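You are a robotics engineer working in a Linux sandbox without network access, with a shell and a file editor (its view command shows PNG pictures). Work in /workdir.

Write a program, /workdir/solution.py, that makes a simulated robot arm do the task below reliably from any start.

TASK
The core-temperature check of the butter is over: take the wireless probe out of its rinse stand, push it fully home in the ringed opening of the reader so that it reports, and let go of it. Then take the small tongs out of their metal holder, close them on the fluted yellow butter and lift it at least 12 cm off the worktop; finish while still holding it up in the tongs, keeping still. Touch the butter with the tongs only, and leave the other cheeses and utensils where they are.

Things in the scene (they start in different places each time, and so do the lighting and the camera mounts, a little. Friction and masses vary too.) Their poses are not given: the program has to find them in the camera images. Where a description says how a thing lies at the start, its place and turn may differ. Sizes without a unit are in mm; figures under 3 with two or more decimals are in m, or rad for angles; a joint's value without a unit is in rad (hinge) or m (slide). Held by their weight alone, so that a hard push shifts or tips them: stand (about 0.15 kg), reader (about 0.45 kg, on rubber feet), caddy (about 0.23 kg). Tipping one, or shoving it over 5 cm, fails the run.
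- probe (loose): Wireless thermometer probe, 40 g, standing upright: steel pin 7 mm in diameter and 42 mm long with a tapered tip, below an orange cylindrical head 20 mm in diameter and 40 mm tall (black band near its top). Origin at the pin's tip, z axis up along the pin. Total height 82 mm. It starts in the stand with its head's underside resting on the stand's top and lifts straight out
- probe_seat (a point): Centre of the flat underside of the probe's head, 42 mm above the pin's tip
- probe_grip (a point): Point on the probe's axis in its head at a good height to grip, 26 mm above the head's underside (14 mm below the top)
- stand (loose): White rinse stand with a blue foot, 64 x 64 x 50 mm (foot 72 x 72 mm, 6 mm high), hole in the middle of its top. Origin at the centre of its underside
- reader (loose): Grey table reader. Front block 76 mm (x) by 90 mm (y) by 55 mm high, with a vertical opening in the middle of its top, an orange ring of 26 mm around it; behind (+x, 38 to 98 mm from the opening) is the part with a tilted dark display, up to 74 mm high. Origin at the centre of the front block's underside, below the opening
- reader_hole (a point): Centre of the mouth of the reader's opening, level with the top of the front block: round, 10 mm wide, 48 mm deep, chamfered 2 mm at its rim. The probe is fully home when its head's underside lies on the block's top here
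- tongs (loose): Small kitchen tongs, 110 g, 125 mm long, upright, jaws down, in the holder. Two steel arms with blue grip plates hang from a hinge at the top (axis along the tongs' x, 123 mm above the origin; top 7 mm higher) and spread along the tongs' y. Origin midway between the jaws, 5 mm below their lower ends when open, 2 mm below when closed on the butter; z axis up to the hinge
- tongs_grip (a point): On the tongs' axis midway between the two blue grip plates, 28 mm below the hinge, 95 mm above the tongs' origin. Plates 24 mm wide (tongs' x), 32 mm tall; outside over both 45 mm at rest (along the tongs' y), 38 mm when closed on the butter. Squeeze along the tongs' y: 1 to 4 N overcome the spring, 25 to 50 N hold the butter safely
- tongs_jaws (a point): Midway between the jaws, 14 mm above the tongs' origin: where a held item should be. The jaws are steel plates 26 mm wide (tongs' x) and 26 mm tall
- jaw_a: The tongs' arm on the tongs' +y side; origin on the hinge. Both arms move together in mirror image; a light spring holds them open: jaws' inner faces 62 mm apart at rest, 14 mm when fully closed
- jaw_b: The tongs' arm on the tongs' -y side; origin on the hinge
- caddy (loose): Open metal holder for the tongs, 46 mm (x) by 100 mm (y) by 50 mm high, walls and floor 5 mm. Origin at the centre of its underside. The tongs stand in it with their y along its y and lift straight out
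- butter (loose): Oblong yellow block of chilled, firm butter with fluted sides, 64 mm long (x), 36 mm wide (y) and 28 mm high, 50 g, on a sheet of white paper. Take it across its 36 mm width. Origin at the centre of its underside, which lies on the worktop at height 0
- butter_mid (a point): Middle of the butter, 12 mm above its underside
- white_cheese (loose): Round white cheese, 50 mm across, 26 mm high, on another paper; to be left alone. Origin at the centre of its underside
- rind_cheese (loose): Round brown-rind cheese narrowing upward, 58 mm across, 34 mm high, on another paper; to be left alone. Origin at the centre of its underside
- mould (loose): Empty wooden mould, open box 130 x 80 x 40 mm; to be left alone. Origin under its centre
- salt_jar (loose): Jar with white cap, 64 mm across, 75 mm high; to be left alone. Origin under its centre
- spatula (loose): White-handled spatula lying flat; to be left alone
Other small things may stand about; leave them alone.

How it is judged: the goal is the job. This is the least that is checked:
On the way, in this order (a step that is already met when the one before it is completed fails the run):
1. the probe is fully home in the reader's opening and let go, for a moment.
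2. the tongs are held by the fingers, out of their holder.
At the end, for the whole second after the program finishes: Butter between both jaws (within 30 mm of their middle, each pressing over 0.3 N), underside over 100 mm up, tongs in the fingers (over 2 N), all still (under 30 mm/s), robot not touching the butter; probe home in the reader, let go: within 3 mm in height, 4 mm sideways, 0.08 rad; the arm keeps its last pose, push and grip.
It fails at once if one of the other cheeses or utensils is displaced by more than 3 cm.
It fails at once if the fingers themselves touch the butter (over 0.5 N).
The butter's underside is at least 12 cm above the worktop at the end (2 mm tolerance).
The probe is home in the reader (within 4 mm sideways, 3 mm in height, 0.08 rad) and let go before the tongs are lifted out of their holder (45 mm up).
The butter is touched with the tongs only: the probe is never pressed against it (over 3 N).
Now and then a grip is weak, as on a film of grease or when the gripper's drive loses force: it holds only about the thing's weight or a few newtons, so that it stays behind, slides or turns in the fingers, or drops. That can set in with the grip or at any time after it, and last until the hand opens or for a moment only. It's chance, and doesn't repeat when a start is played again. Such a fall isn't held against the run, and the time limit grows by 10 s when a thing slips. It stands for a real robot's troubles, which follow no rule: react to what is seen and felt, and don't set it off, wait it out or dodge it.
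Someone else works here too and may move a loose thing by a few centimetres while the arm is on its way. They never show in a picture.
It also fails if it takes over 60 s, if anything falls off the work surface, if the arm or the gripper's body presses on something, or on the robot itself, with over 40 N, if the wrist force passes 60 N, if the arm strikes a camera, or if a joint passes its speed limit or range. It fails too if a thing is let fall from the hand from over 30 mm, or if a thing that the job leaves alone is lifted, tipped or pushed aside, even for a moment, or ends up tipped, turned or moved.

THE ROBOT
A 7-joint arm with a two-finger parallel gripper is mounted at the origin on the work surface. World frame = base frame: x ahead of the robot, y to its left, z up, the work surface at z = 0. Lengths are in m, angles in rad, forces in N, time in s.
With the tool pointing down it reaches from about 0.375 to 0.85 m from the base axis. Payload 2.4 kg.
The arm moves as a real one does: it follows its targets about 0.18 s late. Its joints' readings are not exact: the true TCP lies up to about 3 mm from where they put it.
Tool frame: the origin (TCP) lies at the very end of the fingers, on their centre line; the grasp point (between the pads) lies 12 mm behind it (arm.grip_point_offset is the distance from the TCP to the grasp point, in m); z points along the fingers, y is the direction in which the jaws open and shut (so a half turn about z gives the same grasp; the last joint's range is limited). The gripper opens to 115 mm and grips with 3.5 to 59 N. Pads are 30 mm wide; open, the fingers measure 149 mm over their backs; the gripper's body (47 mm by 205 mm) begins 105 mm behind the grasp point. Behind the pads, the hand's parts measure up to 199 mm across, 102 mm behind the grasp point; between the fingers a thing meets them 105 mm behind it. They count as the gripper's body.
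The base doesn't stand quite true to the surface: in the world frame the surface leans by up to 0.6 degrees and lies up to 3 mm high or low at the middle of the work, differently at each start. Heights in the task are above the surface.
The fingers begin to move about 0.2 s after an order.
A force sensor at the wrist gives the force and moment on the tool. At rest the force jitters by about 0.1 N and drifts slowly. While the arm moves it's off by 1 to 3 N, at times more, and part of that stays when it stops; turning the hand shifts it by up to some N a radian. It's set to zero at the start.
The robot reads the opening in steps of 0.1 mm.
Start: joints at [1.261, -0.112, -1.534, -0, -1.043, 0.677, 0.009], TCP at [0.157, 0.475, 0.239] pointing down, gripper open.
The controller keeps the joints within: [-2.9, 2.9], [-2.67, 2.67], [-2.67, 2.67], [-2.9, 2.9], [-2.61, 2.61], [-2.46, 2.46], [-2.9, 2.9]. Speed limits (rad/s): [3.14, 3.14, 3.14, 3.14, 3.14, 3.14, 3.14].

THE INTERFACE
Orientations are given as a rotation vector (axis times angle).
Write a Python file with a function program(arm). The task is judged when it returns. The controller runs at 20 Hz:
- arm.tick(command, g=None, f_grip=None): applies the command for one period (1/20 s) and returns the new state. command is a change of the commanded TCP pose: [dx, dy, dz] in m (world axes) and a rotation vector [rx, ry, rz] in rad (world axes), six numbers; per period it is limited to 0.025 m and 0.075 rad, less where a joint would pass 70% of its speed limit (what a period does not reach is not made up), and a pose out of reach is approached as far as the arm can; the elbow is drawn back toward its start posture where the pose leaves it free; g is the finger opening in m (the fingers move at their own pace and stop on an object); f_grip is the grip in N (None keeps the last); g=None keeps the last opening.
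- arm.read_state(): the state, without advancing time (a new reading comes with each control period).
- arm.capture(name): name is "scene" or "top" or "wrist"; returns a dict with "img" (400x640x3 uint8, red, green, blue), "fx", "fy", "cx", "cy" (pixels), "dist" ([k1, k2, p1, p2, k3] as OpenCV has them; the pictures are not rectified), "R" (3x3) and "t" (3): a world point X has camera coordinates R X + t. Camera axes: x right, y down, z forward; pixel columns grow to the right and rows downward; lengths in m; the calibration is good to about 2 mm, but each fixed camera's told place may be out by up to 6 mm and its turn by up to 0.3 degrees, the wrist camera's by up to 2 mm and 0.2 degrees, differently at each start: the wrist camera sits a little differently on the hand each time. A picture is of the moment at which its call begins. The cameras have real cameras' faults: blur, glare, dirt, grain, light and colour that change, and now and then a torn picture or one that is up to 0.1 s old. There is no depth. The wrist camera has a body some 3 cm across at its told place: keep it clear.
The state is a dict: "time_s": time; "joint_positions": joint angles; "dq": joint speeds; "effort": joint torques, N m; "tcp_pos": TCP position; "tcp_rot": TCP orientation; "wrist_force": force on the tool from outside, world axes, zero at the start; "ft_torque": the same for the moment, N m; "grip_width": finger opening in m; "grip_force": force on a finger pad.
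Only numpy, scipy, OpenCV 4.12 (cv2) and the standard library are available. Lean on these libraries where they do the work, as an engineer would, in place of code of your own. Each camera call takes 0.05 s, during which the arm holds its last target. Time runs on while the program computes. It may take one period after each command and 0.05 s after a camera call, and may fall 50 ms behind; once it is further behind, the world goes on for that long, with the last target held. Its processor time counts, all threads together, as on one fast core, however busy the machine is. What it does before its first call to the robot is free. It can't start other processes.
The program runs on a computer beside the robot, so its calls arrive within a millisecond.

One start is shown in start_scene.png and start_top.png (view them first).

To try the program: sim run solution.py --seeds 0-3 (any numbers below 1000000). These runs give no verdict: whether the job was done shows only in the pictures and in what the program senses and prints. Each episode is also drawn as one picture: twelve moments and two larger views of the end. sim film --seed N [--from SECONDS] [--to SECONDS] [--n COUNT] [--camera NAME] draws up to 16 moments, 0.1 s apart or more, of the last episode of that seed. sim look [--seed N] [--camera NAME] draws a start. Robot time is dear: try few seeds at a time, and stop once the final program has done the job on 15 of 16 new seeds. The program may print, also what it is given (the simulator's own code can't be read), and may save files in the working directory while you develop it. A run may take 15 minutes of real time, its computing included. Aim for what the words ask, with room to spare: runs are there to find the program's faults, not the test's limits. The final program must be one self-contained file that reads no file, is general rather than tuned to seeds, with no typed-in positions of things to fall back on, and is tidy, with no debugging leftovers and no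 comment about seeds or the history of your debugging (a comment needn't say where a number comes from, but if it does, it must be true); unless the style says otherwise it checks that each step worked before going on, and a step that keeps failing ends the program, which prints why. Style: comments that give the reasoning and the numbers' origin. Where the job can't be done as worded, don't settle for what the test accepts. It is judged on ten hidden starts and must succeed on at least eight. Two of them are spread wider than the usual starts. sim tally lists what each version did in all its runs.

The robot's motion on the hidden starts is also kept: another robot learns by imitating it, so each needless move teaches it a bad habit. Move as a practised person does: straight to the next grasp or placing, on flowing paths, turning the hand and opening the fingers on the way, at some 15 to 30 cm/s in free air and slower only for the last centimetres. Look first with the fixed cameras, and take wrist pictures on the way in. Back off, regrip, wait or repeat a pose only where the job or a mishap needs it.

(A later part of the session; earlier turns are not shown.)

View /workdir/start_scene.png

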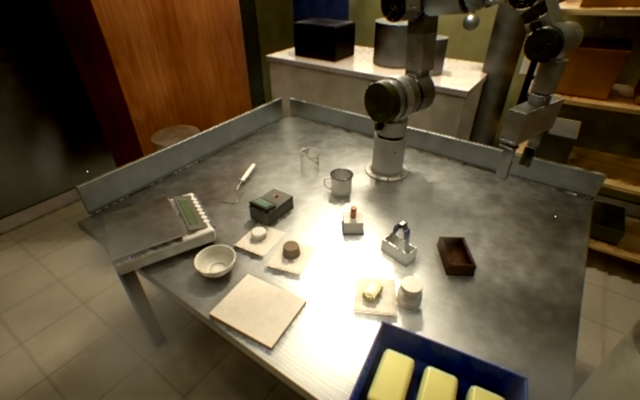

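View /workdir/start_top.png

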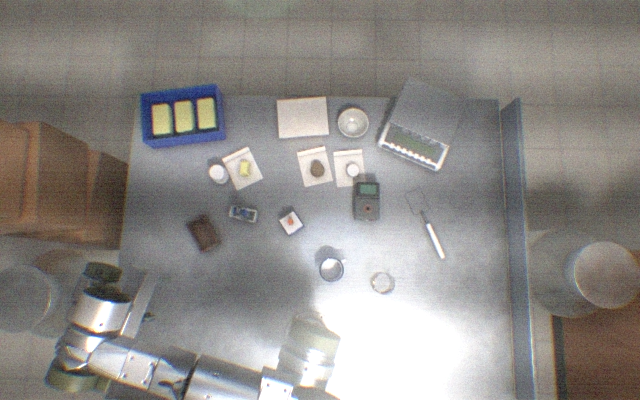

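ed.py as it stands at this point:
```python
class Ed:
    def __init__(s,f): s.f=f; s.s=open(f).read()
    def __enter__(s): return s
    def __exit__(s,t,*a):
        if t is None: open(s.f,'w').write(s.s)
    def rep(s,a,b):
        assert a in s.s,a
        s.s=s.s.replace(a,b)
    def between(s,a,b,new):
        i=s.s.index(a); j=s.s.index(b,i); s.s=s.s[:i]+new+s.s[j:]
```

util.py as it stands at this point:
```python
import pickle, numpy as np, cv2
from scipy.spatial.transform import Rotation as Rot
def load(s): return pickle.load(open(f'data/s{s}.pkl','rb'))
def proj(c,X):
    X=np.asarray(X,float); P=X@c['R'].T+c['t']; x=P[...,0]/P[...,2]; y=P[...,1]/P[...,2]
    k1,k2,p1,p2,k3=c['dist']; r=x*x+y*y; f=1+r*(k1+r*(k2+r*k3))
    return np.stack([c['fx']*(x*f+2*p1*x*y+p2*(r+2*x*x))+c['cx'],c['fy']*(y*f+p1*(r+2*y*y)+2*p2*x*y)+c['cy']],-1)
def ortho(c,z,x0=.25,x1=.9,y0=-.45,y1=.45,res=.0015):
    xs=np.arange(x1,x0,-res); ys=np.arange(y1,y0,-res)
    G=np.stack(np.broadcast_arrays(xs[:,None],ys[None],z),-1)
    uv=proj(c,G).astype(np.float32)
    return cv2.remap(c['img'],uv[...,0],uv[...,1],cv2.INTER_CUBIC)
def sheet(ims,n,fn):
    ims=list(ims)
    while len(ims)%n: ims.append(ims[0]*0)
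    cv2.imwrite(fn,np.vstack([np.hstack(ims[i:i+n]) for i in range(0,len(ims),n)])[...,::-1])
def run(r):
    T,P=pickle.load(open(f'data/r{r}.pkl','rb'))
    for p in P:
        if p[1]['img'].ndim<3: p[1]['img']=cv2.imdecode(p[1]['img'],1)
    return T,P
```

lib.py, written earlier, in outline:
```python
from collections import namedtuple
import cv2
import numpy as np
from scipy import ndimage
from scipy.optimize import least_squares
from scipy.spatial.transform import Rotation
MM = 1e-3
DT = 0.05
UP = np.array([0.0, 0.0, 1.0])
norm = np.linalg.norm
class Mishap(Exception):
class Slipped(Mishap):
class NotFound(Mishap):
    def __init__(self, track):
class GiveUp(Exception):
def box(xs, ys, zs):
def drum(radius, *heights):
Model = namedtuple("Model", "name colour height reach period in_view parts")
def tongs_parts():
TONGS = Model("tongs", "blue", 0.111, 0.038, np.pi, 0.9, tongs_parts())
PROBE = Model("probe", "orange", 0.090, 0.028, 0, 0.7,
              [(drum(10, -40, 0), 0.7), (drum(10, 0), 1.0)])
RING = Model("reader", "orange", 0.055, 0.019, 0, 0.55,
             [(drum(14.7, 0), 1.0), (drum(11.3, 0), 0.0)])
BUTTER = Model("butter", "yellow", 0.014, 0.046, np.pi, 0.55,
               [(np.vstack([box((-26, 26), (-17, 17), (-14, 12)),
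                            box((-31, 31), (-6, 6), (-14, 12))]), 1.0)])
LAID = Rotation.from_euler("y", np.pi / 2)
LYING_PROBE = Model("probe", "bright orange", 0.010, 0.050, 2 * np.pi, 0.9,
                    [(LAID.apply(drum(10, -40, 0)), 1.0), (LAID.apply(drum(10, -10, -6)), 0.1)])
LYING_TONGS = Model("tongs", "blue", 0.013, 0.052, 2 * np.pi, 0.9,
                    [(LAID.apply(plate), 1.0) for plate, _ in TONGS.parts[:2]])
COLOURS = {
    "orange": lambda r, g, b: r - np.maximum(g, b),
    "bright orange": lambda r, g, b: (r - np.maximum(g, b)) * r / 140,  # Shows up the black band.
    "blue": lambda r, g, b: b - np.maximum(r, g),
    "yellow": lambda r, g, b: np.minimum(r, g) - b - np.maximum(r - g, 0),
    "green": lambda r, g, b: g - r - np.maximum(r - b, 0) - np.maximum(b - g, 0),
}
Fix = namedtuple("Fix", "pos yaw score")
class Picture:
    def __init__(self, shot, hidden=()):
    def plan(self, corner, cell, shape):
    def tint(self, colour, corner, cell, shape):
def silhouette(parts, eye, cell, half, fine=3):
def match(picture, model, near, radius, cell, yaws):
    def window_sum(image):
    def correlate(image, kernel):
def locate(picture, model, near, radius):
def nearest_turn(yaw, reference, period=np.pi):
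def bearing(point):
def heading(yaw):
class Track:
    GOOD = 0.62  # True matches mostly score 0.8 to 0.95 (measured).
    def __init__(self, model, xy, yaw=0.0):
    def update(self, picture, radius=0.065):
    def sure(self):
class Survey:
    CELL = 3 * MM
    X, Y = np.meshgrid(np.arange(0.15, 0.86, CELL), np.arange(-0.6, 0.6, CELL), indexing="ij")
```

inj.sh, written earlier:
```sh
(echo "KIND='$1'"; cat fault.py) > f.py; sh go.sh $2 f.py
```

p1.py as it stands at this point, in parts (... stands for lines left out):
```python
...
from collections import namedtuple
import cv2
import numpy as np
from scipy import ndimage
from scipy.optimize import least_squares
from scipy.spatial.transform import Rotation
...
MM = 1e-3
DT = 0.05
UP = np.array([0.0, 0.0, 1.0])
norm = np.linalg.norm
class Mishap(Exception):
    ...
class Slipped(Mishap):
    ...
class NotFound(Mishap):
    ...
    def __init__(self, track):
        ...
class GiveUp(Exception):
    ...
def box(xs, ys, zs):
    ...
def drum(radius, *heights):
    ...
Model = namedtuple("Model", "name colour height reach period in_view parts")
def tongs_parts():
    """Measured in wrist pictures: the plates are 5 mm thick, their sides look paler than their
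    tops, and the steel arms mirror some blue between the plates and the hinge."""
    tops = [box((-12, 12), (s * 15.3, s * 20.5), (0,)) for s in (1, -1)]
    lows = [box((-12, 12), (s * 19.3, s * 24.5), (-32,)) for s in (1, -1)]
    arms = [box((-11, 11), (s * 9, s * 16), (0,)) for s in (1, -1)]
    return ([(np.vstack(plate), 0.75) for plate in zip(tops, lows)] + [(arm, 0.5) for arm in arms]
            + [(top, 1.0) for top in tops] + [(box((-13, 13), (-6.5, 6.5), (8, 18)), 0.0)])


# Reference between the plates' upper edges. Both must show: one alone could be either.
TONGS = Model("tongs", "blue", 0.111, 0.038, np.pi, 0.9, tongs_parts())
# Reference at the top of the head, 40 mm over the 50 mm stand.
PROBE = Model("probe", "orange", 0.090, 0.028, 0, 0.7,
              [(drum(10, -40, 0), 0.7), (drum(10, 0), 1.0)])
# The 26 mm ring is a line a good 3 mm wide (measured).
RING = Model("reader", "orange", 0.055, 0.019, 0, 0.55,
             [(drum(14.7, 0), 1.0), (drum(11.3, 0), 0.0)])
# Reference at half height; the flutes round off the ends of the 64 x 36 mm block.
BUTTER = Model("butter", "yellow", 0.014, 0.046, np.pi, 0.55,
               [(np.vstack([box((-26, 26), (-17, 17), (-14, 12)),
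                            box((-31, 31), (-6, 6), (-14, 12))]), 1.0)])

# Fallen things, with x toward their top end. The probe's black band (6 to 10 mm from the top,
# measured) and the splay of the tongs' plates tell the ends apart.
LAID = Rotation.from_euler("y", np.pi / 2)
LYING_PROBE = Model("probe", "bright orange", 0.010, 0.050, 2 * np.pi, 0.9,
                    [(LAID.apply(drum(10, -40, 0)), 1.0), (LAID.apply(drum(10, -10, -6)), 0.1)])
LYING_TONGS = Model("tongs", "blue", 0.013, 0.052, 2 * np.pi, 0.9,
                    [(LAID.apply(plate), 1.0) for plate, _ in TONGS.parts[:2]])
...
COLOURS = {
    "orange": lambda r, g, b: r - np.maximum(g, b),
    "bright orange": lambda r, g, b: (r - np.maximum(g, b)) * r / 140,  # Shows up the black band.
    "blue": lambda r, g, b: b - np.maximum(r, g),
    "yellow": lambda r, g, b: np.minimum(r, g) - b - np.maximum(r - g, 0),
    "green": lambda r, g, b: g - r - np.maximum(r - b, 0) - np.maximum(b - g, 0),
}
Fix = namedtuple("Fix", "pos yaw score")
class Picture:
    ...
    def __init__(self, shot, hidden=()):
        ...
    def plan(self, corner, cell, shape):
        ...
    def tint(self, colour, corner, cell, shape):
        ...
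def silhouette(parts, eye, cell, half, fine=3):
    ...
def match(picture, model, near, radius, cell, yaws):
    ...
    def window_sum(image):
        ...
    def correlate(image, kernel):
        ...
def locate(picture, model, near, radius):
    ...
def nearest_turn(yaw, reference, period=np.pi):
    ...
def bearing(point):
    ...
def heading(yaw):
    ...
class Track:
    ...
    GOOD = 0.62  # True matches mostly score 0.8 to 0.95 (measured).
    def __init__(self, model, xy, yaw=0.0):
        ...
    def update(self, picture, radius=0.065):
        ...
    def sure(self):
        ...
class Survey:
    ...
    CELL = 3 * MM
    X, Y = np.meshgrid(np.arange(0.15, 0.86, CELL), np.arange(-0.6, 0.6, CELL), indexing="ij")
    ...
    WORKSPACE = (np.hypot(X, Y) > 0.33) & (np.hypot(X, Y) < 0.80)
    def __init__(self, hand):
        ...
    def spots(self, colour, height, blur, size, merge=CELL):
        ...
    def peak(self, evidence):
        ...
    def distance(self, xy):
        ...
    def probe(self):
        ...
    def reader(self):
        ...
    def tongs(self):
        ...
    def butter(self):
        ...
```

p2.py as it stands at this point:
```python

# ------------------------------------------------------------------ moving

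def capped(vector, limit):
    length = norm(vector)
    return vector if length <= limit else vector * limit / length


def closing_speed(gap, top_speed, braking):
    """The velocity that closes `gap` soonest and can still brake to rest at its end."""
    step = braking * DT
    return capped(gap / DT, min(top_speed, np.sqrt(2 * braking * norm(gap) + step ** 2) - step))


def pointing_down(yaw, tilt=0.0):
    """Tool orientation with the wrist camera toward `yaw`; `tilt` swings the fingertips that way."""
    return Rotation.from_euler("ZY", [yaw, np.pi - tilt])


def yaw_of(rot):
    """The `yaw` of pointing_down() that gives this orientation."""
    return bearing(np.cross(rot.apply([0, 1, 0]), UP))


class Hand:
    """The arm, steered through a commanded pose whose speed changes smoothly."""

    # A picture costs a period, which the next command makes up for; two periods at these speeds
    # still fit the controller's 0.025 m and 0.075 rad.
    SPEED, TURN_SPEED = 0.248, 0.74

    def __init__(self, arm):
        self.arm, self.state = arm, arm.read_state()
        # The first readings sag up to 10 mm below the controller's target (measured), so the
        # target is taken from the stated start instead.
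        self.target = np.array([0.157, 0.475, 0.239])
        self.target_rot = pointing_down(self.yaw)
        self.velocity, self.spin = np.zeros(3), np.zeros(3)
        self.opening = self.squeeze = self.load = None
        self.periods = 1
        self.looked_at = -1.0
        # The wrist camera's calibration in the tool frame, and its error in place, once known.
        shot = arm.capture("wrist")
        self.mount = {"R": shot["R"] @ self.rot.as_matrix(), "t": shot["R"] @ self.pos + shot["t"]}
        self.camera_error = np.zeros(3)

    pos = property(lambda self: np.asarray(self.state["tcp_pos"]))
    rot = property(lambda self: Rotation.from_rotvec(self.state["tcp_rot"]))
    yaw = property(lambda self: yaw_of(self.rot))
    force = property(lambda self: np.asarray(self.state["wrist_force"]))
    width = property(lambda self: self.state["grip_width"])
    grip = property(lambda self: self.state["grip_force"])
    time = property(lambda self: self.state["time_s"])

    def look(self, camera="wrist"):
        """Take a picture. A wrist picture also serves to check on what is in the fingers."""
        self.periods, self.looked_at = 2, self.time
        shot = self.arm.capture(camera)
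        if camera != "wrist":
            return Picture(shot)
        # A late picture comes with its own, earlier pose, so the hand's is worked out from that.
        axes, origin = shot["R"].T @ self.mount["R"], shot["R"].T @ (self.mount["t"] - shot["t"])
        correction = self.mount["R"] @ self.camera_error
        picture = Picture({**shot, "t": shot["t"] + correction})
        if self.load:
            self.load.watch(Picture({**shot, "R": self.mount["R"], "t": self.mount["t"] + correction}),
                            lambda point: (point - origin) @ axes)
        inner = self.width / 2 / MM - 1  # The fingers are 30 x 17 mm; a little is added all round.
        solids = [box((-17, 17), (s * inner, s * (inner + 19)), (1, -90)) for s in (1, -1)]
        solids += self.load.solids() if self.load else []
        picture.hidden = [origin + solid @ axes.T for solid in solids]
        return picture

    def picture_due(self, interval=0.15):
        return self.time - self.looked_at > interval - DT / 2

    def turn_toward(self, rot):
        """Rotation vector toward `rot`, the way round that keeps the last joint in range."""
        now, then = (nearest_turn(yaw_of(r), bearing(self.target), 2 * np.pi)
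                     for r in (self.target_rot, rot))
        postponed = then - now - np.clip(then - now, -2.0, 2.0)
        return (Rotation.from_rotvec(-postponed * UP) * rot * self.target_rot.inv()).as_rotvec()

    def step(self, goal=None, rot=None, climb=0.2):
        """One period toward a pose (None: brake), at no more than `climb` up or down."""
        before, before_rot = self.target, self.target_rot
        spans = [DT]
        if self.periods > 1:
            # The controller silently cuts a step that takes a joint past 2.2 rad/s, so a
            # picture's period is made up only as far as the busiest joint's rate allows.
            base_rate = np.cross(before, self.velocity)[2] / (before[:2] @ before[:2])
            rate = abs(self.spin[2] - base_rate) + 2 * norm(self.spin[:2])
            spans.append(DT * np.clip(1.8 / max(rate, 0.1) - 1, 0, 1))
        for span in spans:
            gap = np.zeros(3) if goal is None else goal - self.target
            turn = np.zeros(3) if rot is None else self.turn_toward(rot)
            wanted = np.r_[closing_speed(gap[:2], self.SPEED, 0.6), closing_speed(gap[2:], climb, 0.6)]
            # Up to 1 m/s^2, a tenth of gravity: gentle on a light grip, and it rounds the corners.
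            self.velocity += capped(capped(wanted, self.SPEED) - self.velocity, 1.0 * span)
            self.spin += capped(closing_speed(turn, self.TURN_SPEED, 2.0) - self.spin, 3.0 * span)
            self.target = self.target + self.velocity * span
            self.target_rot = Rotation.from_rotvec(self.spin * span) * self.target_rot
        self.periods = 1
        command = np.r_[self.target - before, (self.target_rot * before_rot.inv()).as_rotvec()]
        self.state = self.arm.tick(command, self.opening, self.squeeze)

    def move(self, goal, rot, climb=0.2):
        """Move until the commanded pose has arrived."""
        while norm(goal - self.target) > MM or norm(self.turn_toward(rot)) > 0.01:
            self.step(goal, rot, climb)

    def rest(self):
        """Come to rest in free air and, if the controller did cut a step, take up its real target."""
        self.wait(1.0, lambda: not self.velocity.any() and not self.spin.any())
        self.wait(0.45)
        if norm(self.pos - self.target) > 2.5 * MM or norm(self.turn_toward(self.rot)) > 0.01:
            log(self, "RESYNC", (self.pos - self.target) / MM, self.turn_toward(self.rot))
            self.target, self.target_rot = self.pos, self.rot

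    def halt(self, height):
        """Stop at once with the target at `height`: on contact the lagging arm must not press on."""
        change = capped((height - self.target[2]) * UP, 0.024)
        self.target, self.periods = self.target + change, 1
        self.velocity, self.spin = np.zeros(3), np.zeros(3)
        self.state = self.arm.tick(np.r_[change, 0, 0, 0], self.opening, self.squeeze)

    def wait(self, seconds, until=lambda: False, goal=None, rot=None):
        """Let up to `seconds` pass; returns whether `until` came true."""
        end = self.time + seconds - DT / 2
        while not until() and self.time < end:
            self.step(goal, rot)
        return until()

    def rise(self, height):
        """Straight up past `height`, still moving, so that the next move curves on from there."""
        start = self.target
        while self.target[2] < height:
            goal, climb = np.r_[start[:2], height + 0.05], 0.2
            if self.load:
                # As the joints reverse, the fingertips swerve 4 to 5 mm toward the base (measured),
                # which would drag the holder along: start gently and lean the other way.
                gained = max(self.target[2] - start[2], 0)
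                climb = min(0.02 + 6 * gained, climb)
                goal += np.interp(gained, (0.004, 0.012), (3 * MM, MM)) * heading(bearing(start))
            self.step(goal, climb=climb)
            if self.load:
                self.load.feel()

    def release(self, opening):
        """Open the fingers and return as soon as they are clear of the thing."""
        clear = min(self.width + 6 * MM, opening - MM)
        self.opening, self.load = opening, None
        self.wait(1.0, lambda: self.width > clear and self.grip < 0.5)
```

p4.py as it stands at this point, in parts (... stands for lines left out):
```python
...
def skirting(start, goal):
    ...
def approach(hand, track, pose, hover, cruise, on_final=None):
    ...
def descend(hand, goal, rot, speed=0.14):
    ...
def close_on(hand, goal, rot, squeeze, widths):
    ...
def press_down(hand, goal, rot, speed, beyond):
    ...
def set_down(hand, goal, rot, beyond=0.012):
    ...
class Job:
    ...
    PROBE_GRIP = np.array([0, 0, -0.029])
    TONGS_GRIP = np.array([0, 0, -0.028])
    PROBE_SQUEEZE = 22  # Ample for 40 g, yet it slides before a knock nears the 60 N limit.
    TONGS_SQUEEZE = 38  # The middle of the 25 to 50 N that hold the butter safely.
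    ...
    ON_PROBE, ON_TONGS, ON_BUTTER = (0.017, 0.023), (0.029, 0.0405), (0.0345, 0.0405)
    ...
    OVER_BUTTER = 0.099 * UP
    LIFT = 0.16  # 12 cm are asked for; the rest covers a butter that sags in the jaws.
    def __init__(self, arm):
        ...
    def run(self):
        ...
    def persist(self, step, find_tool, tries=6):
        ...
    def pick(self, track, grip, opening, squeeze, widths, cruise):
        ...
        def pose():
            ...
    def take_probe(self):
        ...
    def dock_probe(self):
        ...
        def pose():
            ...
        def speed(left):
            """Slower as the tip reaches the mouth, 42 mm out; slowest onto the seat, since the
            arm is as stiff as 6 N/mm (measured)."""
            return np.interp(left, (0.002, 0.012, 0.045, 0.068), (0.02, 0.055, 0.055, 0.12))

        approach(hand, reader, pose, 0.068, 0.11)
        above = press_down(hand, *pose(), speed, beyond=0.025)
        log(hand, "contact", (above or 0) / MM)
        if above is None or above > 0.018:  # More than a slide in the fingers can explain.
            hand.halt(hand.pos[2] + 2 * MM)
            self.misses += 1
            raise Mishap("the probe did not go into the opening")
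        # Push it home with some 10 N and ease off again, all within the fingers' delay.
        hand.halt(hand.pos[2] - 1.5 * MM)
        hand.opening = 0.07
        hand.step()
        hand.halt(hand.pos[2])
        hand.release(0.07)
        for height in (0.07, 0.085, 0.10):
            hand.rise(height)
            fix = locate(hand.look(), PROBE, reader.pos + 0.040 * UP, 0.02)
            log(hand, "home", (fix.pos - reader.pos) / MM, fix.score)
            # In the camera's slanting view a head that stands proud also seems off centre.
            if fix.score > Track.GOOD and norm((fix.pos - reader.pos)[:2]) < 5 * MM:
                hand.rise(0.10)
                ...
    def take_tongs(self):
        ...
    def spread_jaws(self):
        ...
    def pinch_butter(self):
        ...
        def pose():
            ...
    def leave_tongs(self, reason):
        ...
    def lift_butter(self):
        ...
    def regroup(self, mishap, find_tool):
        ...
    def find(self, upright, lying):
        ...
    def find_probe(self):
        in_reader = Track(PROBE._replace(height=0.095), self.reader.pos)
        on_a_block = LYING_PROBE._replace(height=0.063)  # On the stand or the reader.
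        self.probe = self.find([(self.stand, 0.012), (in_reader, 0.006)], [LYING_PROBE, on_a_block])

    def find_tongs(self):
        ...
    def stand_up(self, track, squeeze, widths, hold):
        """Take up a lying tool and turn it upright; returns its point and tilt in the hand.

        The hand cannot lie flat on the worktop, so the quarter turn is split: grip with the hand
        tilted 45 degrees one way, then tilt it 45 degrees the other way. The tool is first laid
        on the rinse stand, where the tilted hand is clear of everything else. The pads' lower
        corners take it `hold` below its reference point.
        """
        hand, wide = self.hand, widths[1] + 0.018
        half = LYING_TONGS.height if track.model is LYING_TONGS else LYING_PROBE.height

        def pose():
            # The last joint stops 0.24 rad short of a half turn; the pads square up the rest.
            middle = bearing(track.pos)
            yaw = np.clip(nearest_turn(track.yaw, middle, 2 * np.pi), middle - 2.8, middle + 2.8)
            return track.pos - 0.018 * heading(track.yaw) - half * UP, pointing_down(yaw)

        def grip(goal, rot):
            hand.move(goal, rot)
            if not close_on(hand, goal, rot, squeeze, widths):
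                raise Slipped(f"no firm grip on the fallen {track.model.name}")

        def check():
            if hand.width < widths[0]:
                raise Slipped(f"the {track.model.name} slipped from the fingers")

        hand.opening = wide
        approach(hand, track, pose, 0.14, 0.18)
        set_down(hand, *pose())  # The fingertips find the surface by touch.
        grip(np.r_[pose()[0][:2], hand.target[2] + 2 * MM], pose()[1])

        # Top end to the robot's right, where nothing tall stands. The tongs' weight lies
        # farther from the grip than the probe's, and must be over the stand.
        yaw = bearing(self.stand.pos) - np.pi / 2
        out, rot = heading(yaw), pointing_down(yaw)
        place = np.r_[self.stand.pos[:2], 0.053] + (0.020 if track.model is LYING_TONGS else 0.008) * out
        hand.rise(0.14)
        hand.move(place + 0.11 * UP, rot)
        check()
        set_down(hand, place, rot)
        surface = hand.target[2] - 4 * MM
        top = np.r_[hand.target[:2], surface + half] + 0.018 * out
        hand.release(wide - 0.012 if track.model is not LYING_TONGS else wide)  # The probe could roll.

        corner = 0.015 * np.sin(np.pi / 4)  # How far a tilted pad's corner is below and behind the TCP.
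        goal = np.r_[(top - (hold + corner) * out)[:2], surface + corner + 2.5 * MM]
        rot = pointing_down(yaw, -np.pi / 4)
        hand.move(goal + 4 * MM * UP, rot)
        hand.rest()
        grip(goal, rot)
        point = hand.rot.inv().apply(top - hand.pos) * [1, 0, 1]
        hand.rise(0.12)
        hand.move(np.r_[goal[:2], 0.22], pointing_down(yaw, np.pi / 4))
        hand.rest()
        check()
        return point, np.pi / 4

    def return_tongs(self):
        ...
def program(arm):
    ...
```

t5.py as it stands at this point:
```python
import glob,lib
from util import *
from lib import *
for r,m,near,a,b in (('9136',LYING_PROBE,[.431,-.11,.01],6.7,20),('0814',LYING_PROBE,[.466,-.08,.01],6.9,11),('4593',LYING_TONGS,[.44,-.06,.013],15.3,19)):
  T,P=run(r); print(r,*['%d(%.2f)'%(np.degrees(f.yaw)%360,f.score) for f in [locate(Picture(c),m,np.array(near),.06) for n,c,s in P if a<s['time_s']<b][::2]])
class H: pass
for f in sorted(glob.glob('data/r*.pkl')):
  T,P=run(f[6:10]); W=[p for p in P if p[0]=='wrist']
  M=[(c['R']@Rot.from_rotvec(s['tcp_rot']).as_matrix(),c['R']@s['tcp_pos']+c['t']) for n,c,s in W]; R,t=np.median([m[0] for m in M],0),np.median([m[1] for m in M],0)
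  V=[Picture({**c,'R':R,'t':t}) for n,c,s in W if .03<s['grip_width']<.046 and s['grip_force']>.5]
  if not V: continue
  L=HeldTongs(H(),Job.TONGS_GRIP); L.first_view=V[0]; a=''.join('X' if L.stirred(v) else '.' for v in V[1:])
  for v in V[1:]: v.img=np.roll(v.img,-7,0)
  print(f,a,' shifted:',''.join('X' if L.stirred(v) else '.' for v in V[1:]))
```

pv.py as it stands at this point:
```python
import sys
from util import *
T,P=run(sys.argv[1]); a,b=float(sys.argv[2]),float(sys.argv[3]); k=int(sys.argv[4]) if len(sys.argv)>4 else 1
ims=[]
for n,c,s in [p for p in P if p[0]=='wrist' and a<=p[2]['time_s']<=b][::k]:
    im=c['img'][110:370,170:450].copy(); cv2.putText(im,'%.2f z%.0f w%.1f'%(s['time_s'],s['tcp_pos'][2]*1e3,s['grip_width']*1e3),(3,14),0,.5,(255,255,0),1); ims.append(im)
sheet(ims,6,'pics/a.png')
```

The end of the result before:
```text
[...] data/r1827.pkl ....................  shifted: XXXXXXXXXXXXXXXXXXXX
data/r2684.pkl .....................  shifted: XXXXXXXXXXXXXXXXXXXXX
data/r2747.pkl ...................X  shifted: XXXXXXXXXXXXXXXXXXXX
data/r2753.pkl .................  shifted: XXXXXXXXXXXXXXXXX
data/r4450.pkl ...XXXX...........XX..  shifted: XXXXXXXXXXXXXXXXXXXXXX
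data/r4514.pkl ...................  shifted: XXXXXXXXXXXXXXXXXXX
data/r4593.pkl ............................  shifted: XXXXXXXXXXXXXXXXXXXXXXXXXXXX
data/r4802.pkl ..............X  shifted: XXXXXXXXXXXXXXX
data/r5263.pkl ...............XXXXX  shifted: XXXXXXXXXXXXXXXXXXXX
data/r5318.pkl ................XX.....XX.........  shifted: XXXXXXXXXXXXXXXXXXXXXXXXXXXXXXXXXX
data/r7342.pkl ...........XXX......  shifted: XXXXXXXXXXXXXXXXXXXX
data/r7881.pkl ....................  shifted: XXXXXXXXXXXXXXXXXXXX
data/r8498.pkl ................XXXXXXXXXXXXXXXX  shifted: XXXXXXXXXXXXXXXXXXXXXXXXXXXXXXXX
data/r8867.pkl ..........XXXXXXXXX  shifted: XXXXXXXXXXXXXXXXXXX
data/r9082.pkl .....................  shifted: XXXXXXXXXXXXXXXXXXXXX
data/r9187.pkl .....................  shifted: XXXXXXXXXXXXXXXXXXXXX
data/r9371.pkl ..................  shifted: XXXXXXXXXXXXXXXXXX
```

```bash
cd /workdir; sh inj.sh A 23; sh inj.sh G 29; sh inj.sh D 30; sh inj.sh H 26,31; sh inj.sh I 32
```

```text
seed 23: ran (33.71 s, 0.16 s of it while the program computed)
  : {'wrist_N': 21.93, 'joint_speed': 0.33}; upsets: ['reader was moved 27 mm at 2.9 s']
  printed:
    4.90 FAULT A
    5.6 s: the probe slipped from the fingers
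    6.80 find 0 [487.5  30.   90. ] 0.0 0.11 | z153.6 w69.7 g0.0 [-0.9 -1.8  0.2]
    6.80 find 0 [ 420.45 -175.8    95.  ] 0.0 0.39 | z153.6 w69.7 g0.0 [-0.9 -1.8  0.2]
    6.80 find 6.28 [ 430.82 -122.44   10.  ] 269.0 0.81 | z153.6 w69.7 g0.0 [-0.9 -1.8  0.2]
    6.80 find 6.28 [440.58 -90.64  63.  ] 88.0 0.78 | z153.6 w69.7 g0.0 [-0.9 -1.8  0.2]
    17.65 RESYNC [ 0.31  0.71 -3.06] [-0. -0.  0.] | z63.2 w29.0 g5.8 [-2.7 -4.  11.1]
    21.35 RESYNC [-0.62 -0.97  2.83] [ 0.01 -0.   -0.  ] | z222.8 w19.4 g21.9 [-2.4 -1.5  0.3]
    21.95 MOVED in hand [6.51 7.77] [-16.69   0.   -25.06] 44.48 | z188.8 w19.4 g21.9 [-2.4 -0.4  0.1]
    23.95 contact 11.21 | z76.6 w19.4 g21.9 [-4.6  6.2 13.3]
    24.30 home [ 0.9 -3.  40. ] 0.85 | z73.8 w27.1 g0.0 [-5.5 -1.7 -0.1]
    32.35 up | z243.7 w37.6 g38.0 [-1.1 -1.7 -1.5]
    Done: the probe is home and the butter is held up in the tongs.
    data/r9136.pkl
1 run
version 12, dev.py: 1 runs, on seeds 23; peak wrist force 22 N, highest fall 77 mm, largest shift of a thing to be left alone 8 mm
seed 29: ran (18.55 s)
  : {'wrist_N': 17.25, 'joint_speed': 0.38}
  printed:
    4.80 FAULT G
    7.20 contact 3.27 | z69.3 w19.4 g22.0 [-2.4 -0.9 11.5]
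    7.60 home [-1.2 -0.6 40. ] 0.79 | z66.8 w32.9 g0.0 [-1.  -1.6 -1.1]
    17.25 up | z243.4 w37.6 g37.9 [ 0.5 -1.4 -2. ]
    Done: the probe is home and the butter is held up in the tongs.
    data/r6551.pkl
1 run
version 13, dev.py: 1 runs, on seeds 29; peak wrist force 17 N, highest fall 0 mm, largest shift of a thing to be left alone 0 mm
seed 30: ran (21.7 s, 0.05 s of it while the program computed)
  : {'wrist_N': 17.57, 'joint_speed': 0.2}
  printed:
    7.60 contact 1.9 | z67.9 w19.4 g22.0 [-1.7  1.2 11.1]
    8.00 home [ 0.6 -0.9 40. ] 0.82 | z65.8 w32.9 g0.0 [-0.8  0.6 -0.5]
    12.20 FAULT D
    12.9 s: the tongs slipped from the fingers
    14.35 find 3.14 [471.5 313.4 111. ] 16.0 0.9 | z190.0 w77.6 g0.0 [ 0.4  0.3 -0.2]
    14.35 find 3.14 [471.7  313.26 111.  ] 16.0 0.9 | z190.0 w77.6 g0.0 [ 0.4  0.3 -0.2]
    20.35 up | z243.4 w37.6 g38.0 [ 0.7 -0.1 -1.6]
    Done: the probe is home and the butter is held up in the tongs.
    data/r0535.pkl
1 run
version 14, dev.py: 1 runs, on seeds 30; peak wrist force 18 N, highest fall 0 mm, largest shift of a thing to be left alone 0 mm
seed 26: ran (18.4 s)
  : {'wrist_N': 13.4, 'joint_speed': 0.33}
  printed:
    7.85 contact 1.83 | z67.8 w19.4 g22.0 [-0.3  0.8  5.1]
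    8.25 home [-0.6  0.3 40. ] 0.76 | z66.1 w32.9 g0.0 [-0.7  0.1 -0.4]
    15.00 FAULT H
    17.10 up | z243.4 w37.6 g38.0 [ 0.  -0.2 -2.2]
    Done: the probe is home and the butter is held up in the tongs.
    data/r8498.pkl
seed 31: ran (17.95 s)
  : {'wrist_N': 10.06, 'joint_speed': 0.36}; upsets: ['reader was moved 18 mm at 5.3 s']
  printed:
    7.40 contact 0.63 | z66.6 w19.4 g22.0 [-0.7 -0.1  5.7]
    7.85 home [ 0.9 -1.2 40. ] 0.81 | z66.0 w39.0 g0.0 [ 1.1 -1.2  0.2]
    14.55 FAULT H
    16.65 up | z243.4 w37.8 g38.0 [ 0.1 -1.1 -2. ]
    Done: the probe is home and the butter is held up in the tongs.
    data/r3211.pkl
2 run
version 15, dev.py: 2 runs, on seeds 26,31; peak wrist force 13 N, highest fall 11 mm, largest shift of a thing to be left alone 1 mm
seed 32: ran (24.35 s)
  : {'wrist_N': 12.94, 'joint_speed': 0.34}
  printed:
    8.00 contact -0.13 | z65.9 w19.4 g22.0 [-1.3  1.5  4. ]
    8.45 home [ 3.6 -1.8 40. ] 0.78 | z65.0 w39.0 g0.0 [ 0.4 -0.6  0.4]
    15.50 FAULT I
    16.1 s: the tongs slipped from the fingers
    17.30 find 3.14 [429.  280.8 111. ] 81.0 0.23 | z239.1 w69.7 g0.0 [-0.5 -0.2 -0.6]
    17.30 find 3.14 [563.91 125.18 111.  ] 13.0 0.82 | z239.1 w69.7 g0.0 [-0.5 -0.2 -0.6]
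    23.05 up | z243.4 w37.6 g38.0 [-0.3 -0.1 -2.3]
    Done: the probe is home and the butter is held up in the tongs.
    data/r8392.pkl
1 run
version 16, dev.py: 1 runs, on seeds 32; peak wrist force 13 N, highest fall 61 mm, largest shift of a thing to be left alone 0 mm
```

```bash
cd /workdir; python3 - <<'E'
from ed import Ed
with Ed('p1.py') as e:
    e.rep("# Reference at half height",'''DOCKED_PROBE = PROBE._replace(
    height=0.095, reach=0.032, parts=[(p - 0.040 * UP, 0.7 * w) for p, w in RING.parts] + PROBE.parts)
# Reference at half height''')
with Ed('p2.py') as e:
    e.rep('''        self.wait(0.45)
''','''        self.wait(0.3)
        self.wait(1.0, lambda: np.abs(self.state["dq"]).max() < 0.015)
''')
with Ed('p4.py') as e:
    e.rep("locate(hand.look(), PROBE, reader.pos","locate(hand.look(), DOCKED_PROBE, reader.pos")
    e.between("            # In the camera's slanting","                hand.rise(0.10)",'''            # In the slanting view a head that stands proud seems shifted away from the camera.
            shift = (fix.pos - reader.pos) * [1, 1, 0]
            if fix.score > Track.GOOD and norm(shift) < 7 * MM and shift @ heading(yaw) > -4.5 * MM:
''')
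    e.rep("PROBE._replace(height=0.095)","DOCKED_PROBE")
    e.rep('''        hand.move(goal + 4 * MM * UP, rot)
        hand.rest()
''','''        hand.move(goal + 6 * MM * UP, rot)
        hand.wait(0.5)  # The fingertips dip some 3 mm while the hand tilts (measured).
''')
    e.rep("corner + 2.5 * MM]","corner + 3 * MM]")
E
cat p1.py p2.py p3.py p4.py > lib.py; cat > t6.py <<'E'
import glob
from util import *
from lib import *
np.set_printoptions(precision=1,suppress=True)
class H:
    def __init__(s,d): s.d=d
    def look(s,n): return Picture(s.d[n])
for f in sorted(glob.glob('data/r*.pkl')):
  T,P=run(f[6:10]); S=Survey(H({n:c for n,c,s in P[:3]})); o=[]
  for a in (("orange", 0.075, 0.005, 0.035),("green", 0.066, 0.010, 0.070),("blue", 0.100, 0.005, 0.040,0.015),("yellow", 0.022, 0.010, 0.070)):
    e=S.spots(*a); o.append(e.max()/(e*(S.distance(S.peak(e))>.07)).max())
  w=[i for i,p in enumerate(P) if abs(p[2]['grip_width']-.0194)<.001]; n,c,s=P[w[-1]+1]; near=np.r_[s['tcp_pos'][:2],.095]
  a,b=[locate(Picture(c),m,near,.02) for m in (PROBE,DOCKED_PROBE)]
  print(f,np.array(o),(a.pos-near)[:2]/MM,round(a.score,2),(b.pos-near)[:2]/MM,round(b.score,2))
im=np.full((900,1500,3),255,np.uint8)
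for k,r in enumerate(('6551','3211','1129')):
  T,P=run(r); t=np.array([s['time_s'] for *_,s in T]); p=np.array([s['tcp_pos'] for *_,s in T]); w=np.array([s['grip_width'] for *_,s in T]); y=np.array([yaw_of(Rot.from_rotvec(s['tcp_rot'])) for *_,s in T])
  v=np.r_[0,norm(np.diff(p,axis=0),axis=1)/np.diff(t)]
  for q,col in ((v,(0,0,255)),(p[:,2],(255,0,0)),(w,(0,150,0)),(y*.1+.1,(160,160,160)),(t*0,(0,0,0))): cv2.polylines(im,[np.c_[t*84,290+300*k-q*950].astype(np.int32)],False,col,1,cv2.LINE_AA)
cv2.imwrite('pics/a.png',im)
E
python3 t6.py
```

View /workdir/pics/a.png

```text
data/r0105.pkl [3.  7.5 2.3 6.1] [1.2 0.6] 0.84 [0.9 1.2] 0.93
data/r0535.pkl [2.  7.2 2.2 6.9] [ 0.6 -0.3] 0.85 [ 0.  -0.3] 0.92
data/r0540.pkl [2.1 3.5 4.2 5.7] [-1.2  0.3] 0.86 [-0.9  0.9] 0.93
data/r0814.pkl [ 2.4 13.6  3.4  9.4] [0.3 1.8] 0.88 [0.3 0.3] 0.93
data/r0861.pkl [3.8 5.6 2.2 4.6] [ 3.  -1.2] 0.87 [ 1.2 -0.6] 0.92
data/r1023.pkl [ 1.9 18.8  4.5  2.9] [-1.2 -0.9] 0.87 [-1.2 -0.3] 0.94
data/r1061.pkl [2.5 8.8 3.1 5.9] [1.5 1.2] 0.86 [0.  1.8] 0.91
data/r1129.pkl [2.4 6.  3.2 6. ] [-0.6 -0.3] 0.85 [-0.3  0.3] 0.93
data/r1817.pkl [ 3.4 13.8  1.9 10.7] [-2.4  0.3] 0.83 [-2.4  0.6] 0.9
data/r1827.pkl [1.6 5.  2.8 4.1] [-1.5  0.9] 0.85 [-1.5  1.2] 0.94
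data/r2684.pkl [2.2 4.8 4.3 4.2] [0.6 2.4] 0.89 [-0.3  2.4] 0.95
data/r2747.pkl [3.  5.5 1.5 3.5] [ 0.6 -1.8] 0.87 [ 0.9 -1.5] 0.92
data/r2753.pkl [ 3.2 10.1  3.7  5.5] [ 1.8 -1.5] 0.85 [ 1.5 -0.9] 0.93
data/r3211.pkl [2.1 8.1 3.1 5.9] [ 0.  -0.9] 0.82 [-0.9 -0.3] 0.9
data/r4450.pkl [2.3 7.7 3.6 5.1] [ 1.5 -1.2] 0.87 [ 0.6 -0.6] 0.93
data/r4514.pkl [3.4 5.7 2.5 4.3] [ 1.8 -1.8] 0.83 [ 0.9 -1.2] 0.9
data/r4593.pkl [2.3 6.8 4.1 5.8] [0.6 1.5] 0.87 [-1.5  0.9] 0.91
data/r4802.pkl [1.7 3.4 2.3 3.2] [0.9 0.3] 0.88 [0.9 0.3] 0.94
Traceback (most recent call last):
  File "/workdir/t6.py", line 12, in <module>
    w=[i for i,p in enumerate(P) if abs(p[2]['grip_width']-.0194)<.001]; n,c,s=P[w[-1]+1]; near=np.r_[s['tcp_pos'][:2],.095]
                                                                               ~^^^^^^^^^
IndexError: list index out of range
```

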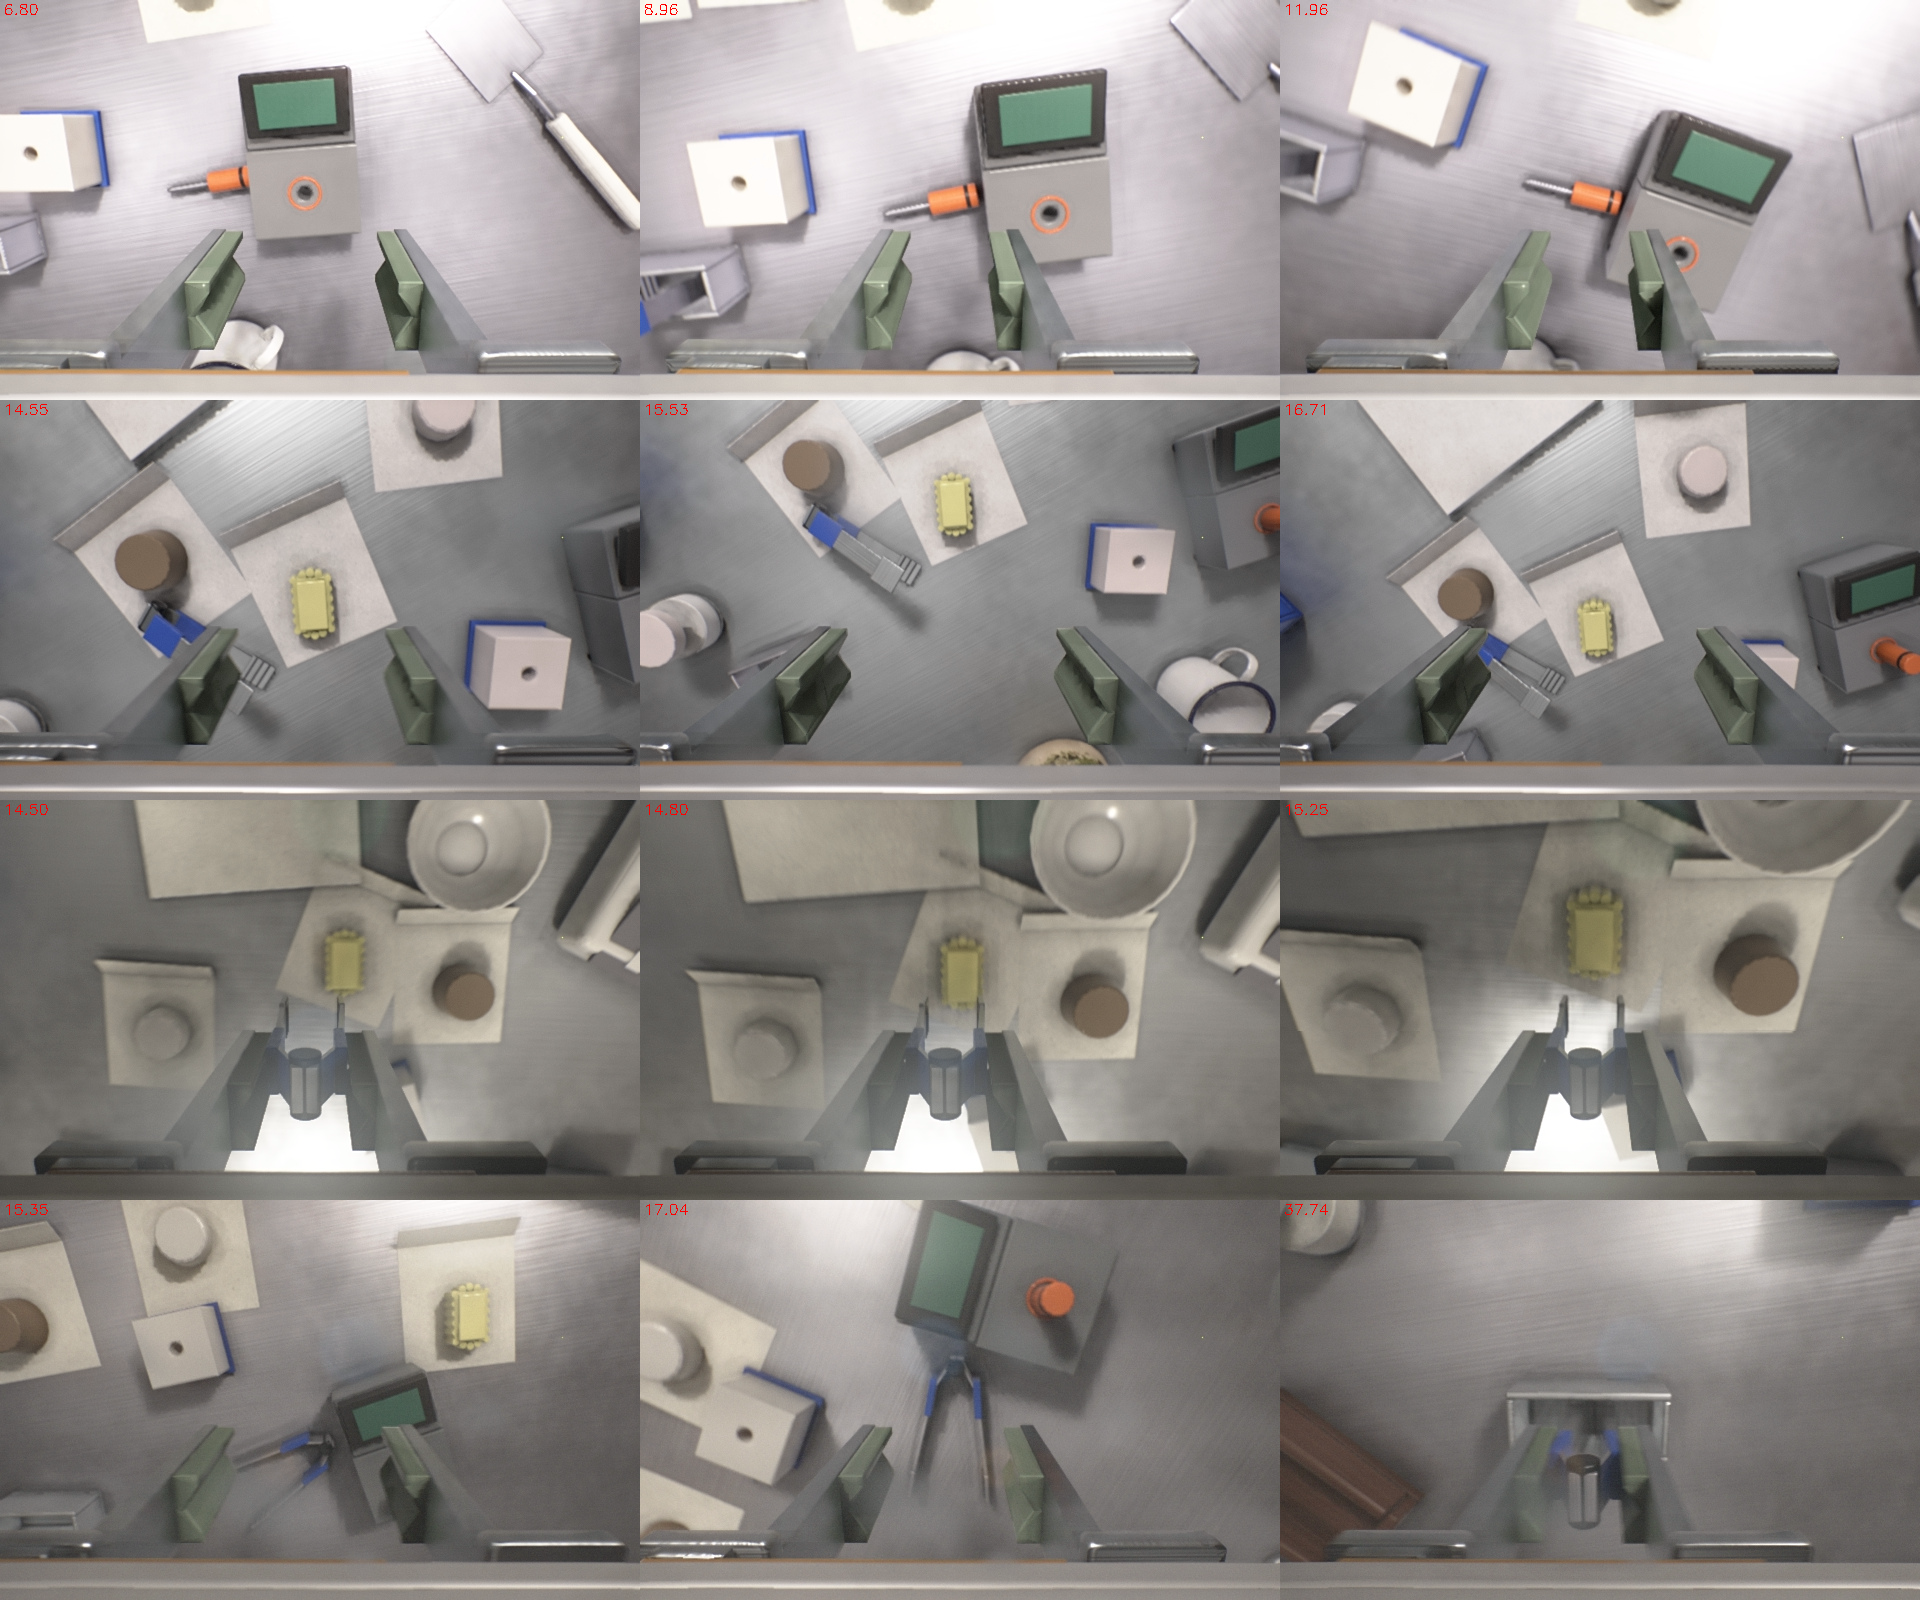

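```bash
cd /workdir; rm data/r5221.pkl; python3 t6.py | tail -13
```

View /workdir/pics/a.png

```text
data/r4802.pkl [1.7 3.4 2.3 3.2] [0.9 0.3] 0.88 [0.9 0.3] 0.94
data/r5263.pkl [2.6 9.  3.9 3.9] [-1.5  0.6] 0.86 [-1.5  1.2] 0.95
data/r5318.pkl [1.8 4.7 2.9 4.1] [-2.1  1.5] 0.86 [-2.4  1.8] 0.94
data/r6551.pkl [2.8 8.8 2.2 2.8] [-0.9 -0.3] 0.82 [-0.6  0. ] 0.91
data/r7342.pkl [4.3 8.6 2.8 4.4] [3.  2.4] 0.8 [-0.3  1.8] 0.91
data/r7881.pkl [ 2.3 13.1  4.8 13.1] [-1.5  0.6] 0.85 [-1.5  1.2] 0.93
data/r8392.pkl [ 2.9  4.6  2.  13.8] [3.  0.3] 0.8 [-0.6  1.2] 0.89
data/r8498.pkl [3.  9.6 2.6 7.8] [0.  0.3] 0.77 [ 0.3 -0.3] 0.83
data/r8867.pkl [2.  9.4 3.1 3.7] [ 2.1 -1.5] 0.87 [ 2.1 -1.2] 0.94
data/r9082.pkl [2.9 7.4 2.8 5.7] [ 1.8 -0.6] 0.82 [1.5 0.3] 0.91
data/r9136.pkl [1.8 5.2 5.1 3.2] [2.4 4.5] 0.85 [2.1 4.5] 0.94
data/r9187.pkl [2.  8.7 3.8 3.7] [0.3 1.2] 0.87 [-0.6  1.5] 0.93
data/r9371.pkl [ 2.3 11.6  3.1 13.1] [1.2 0. ] 0.87 [0.9 0.3] 0.94
```

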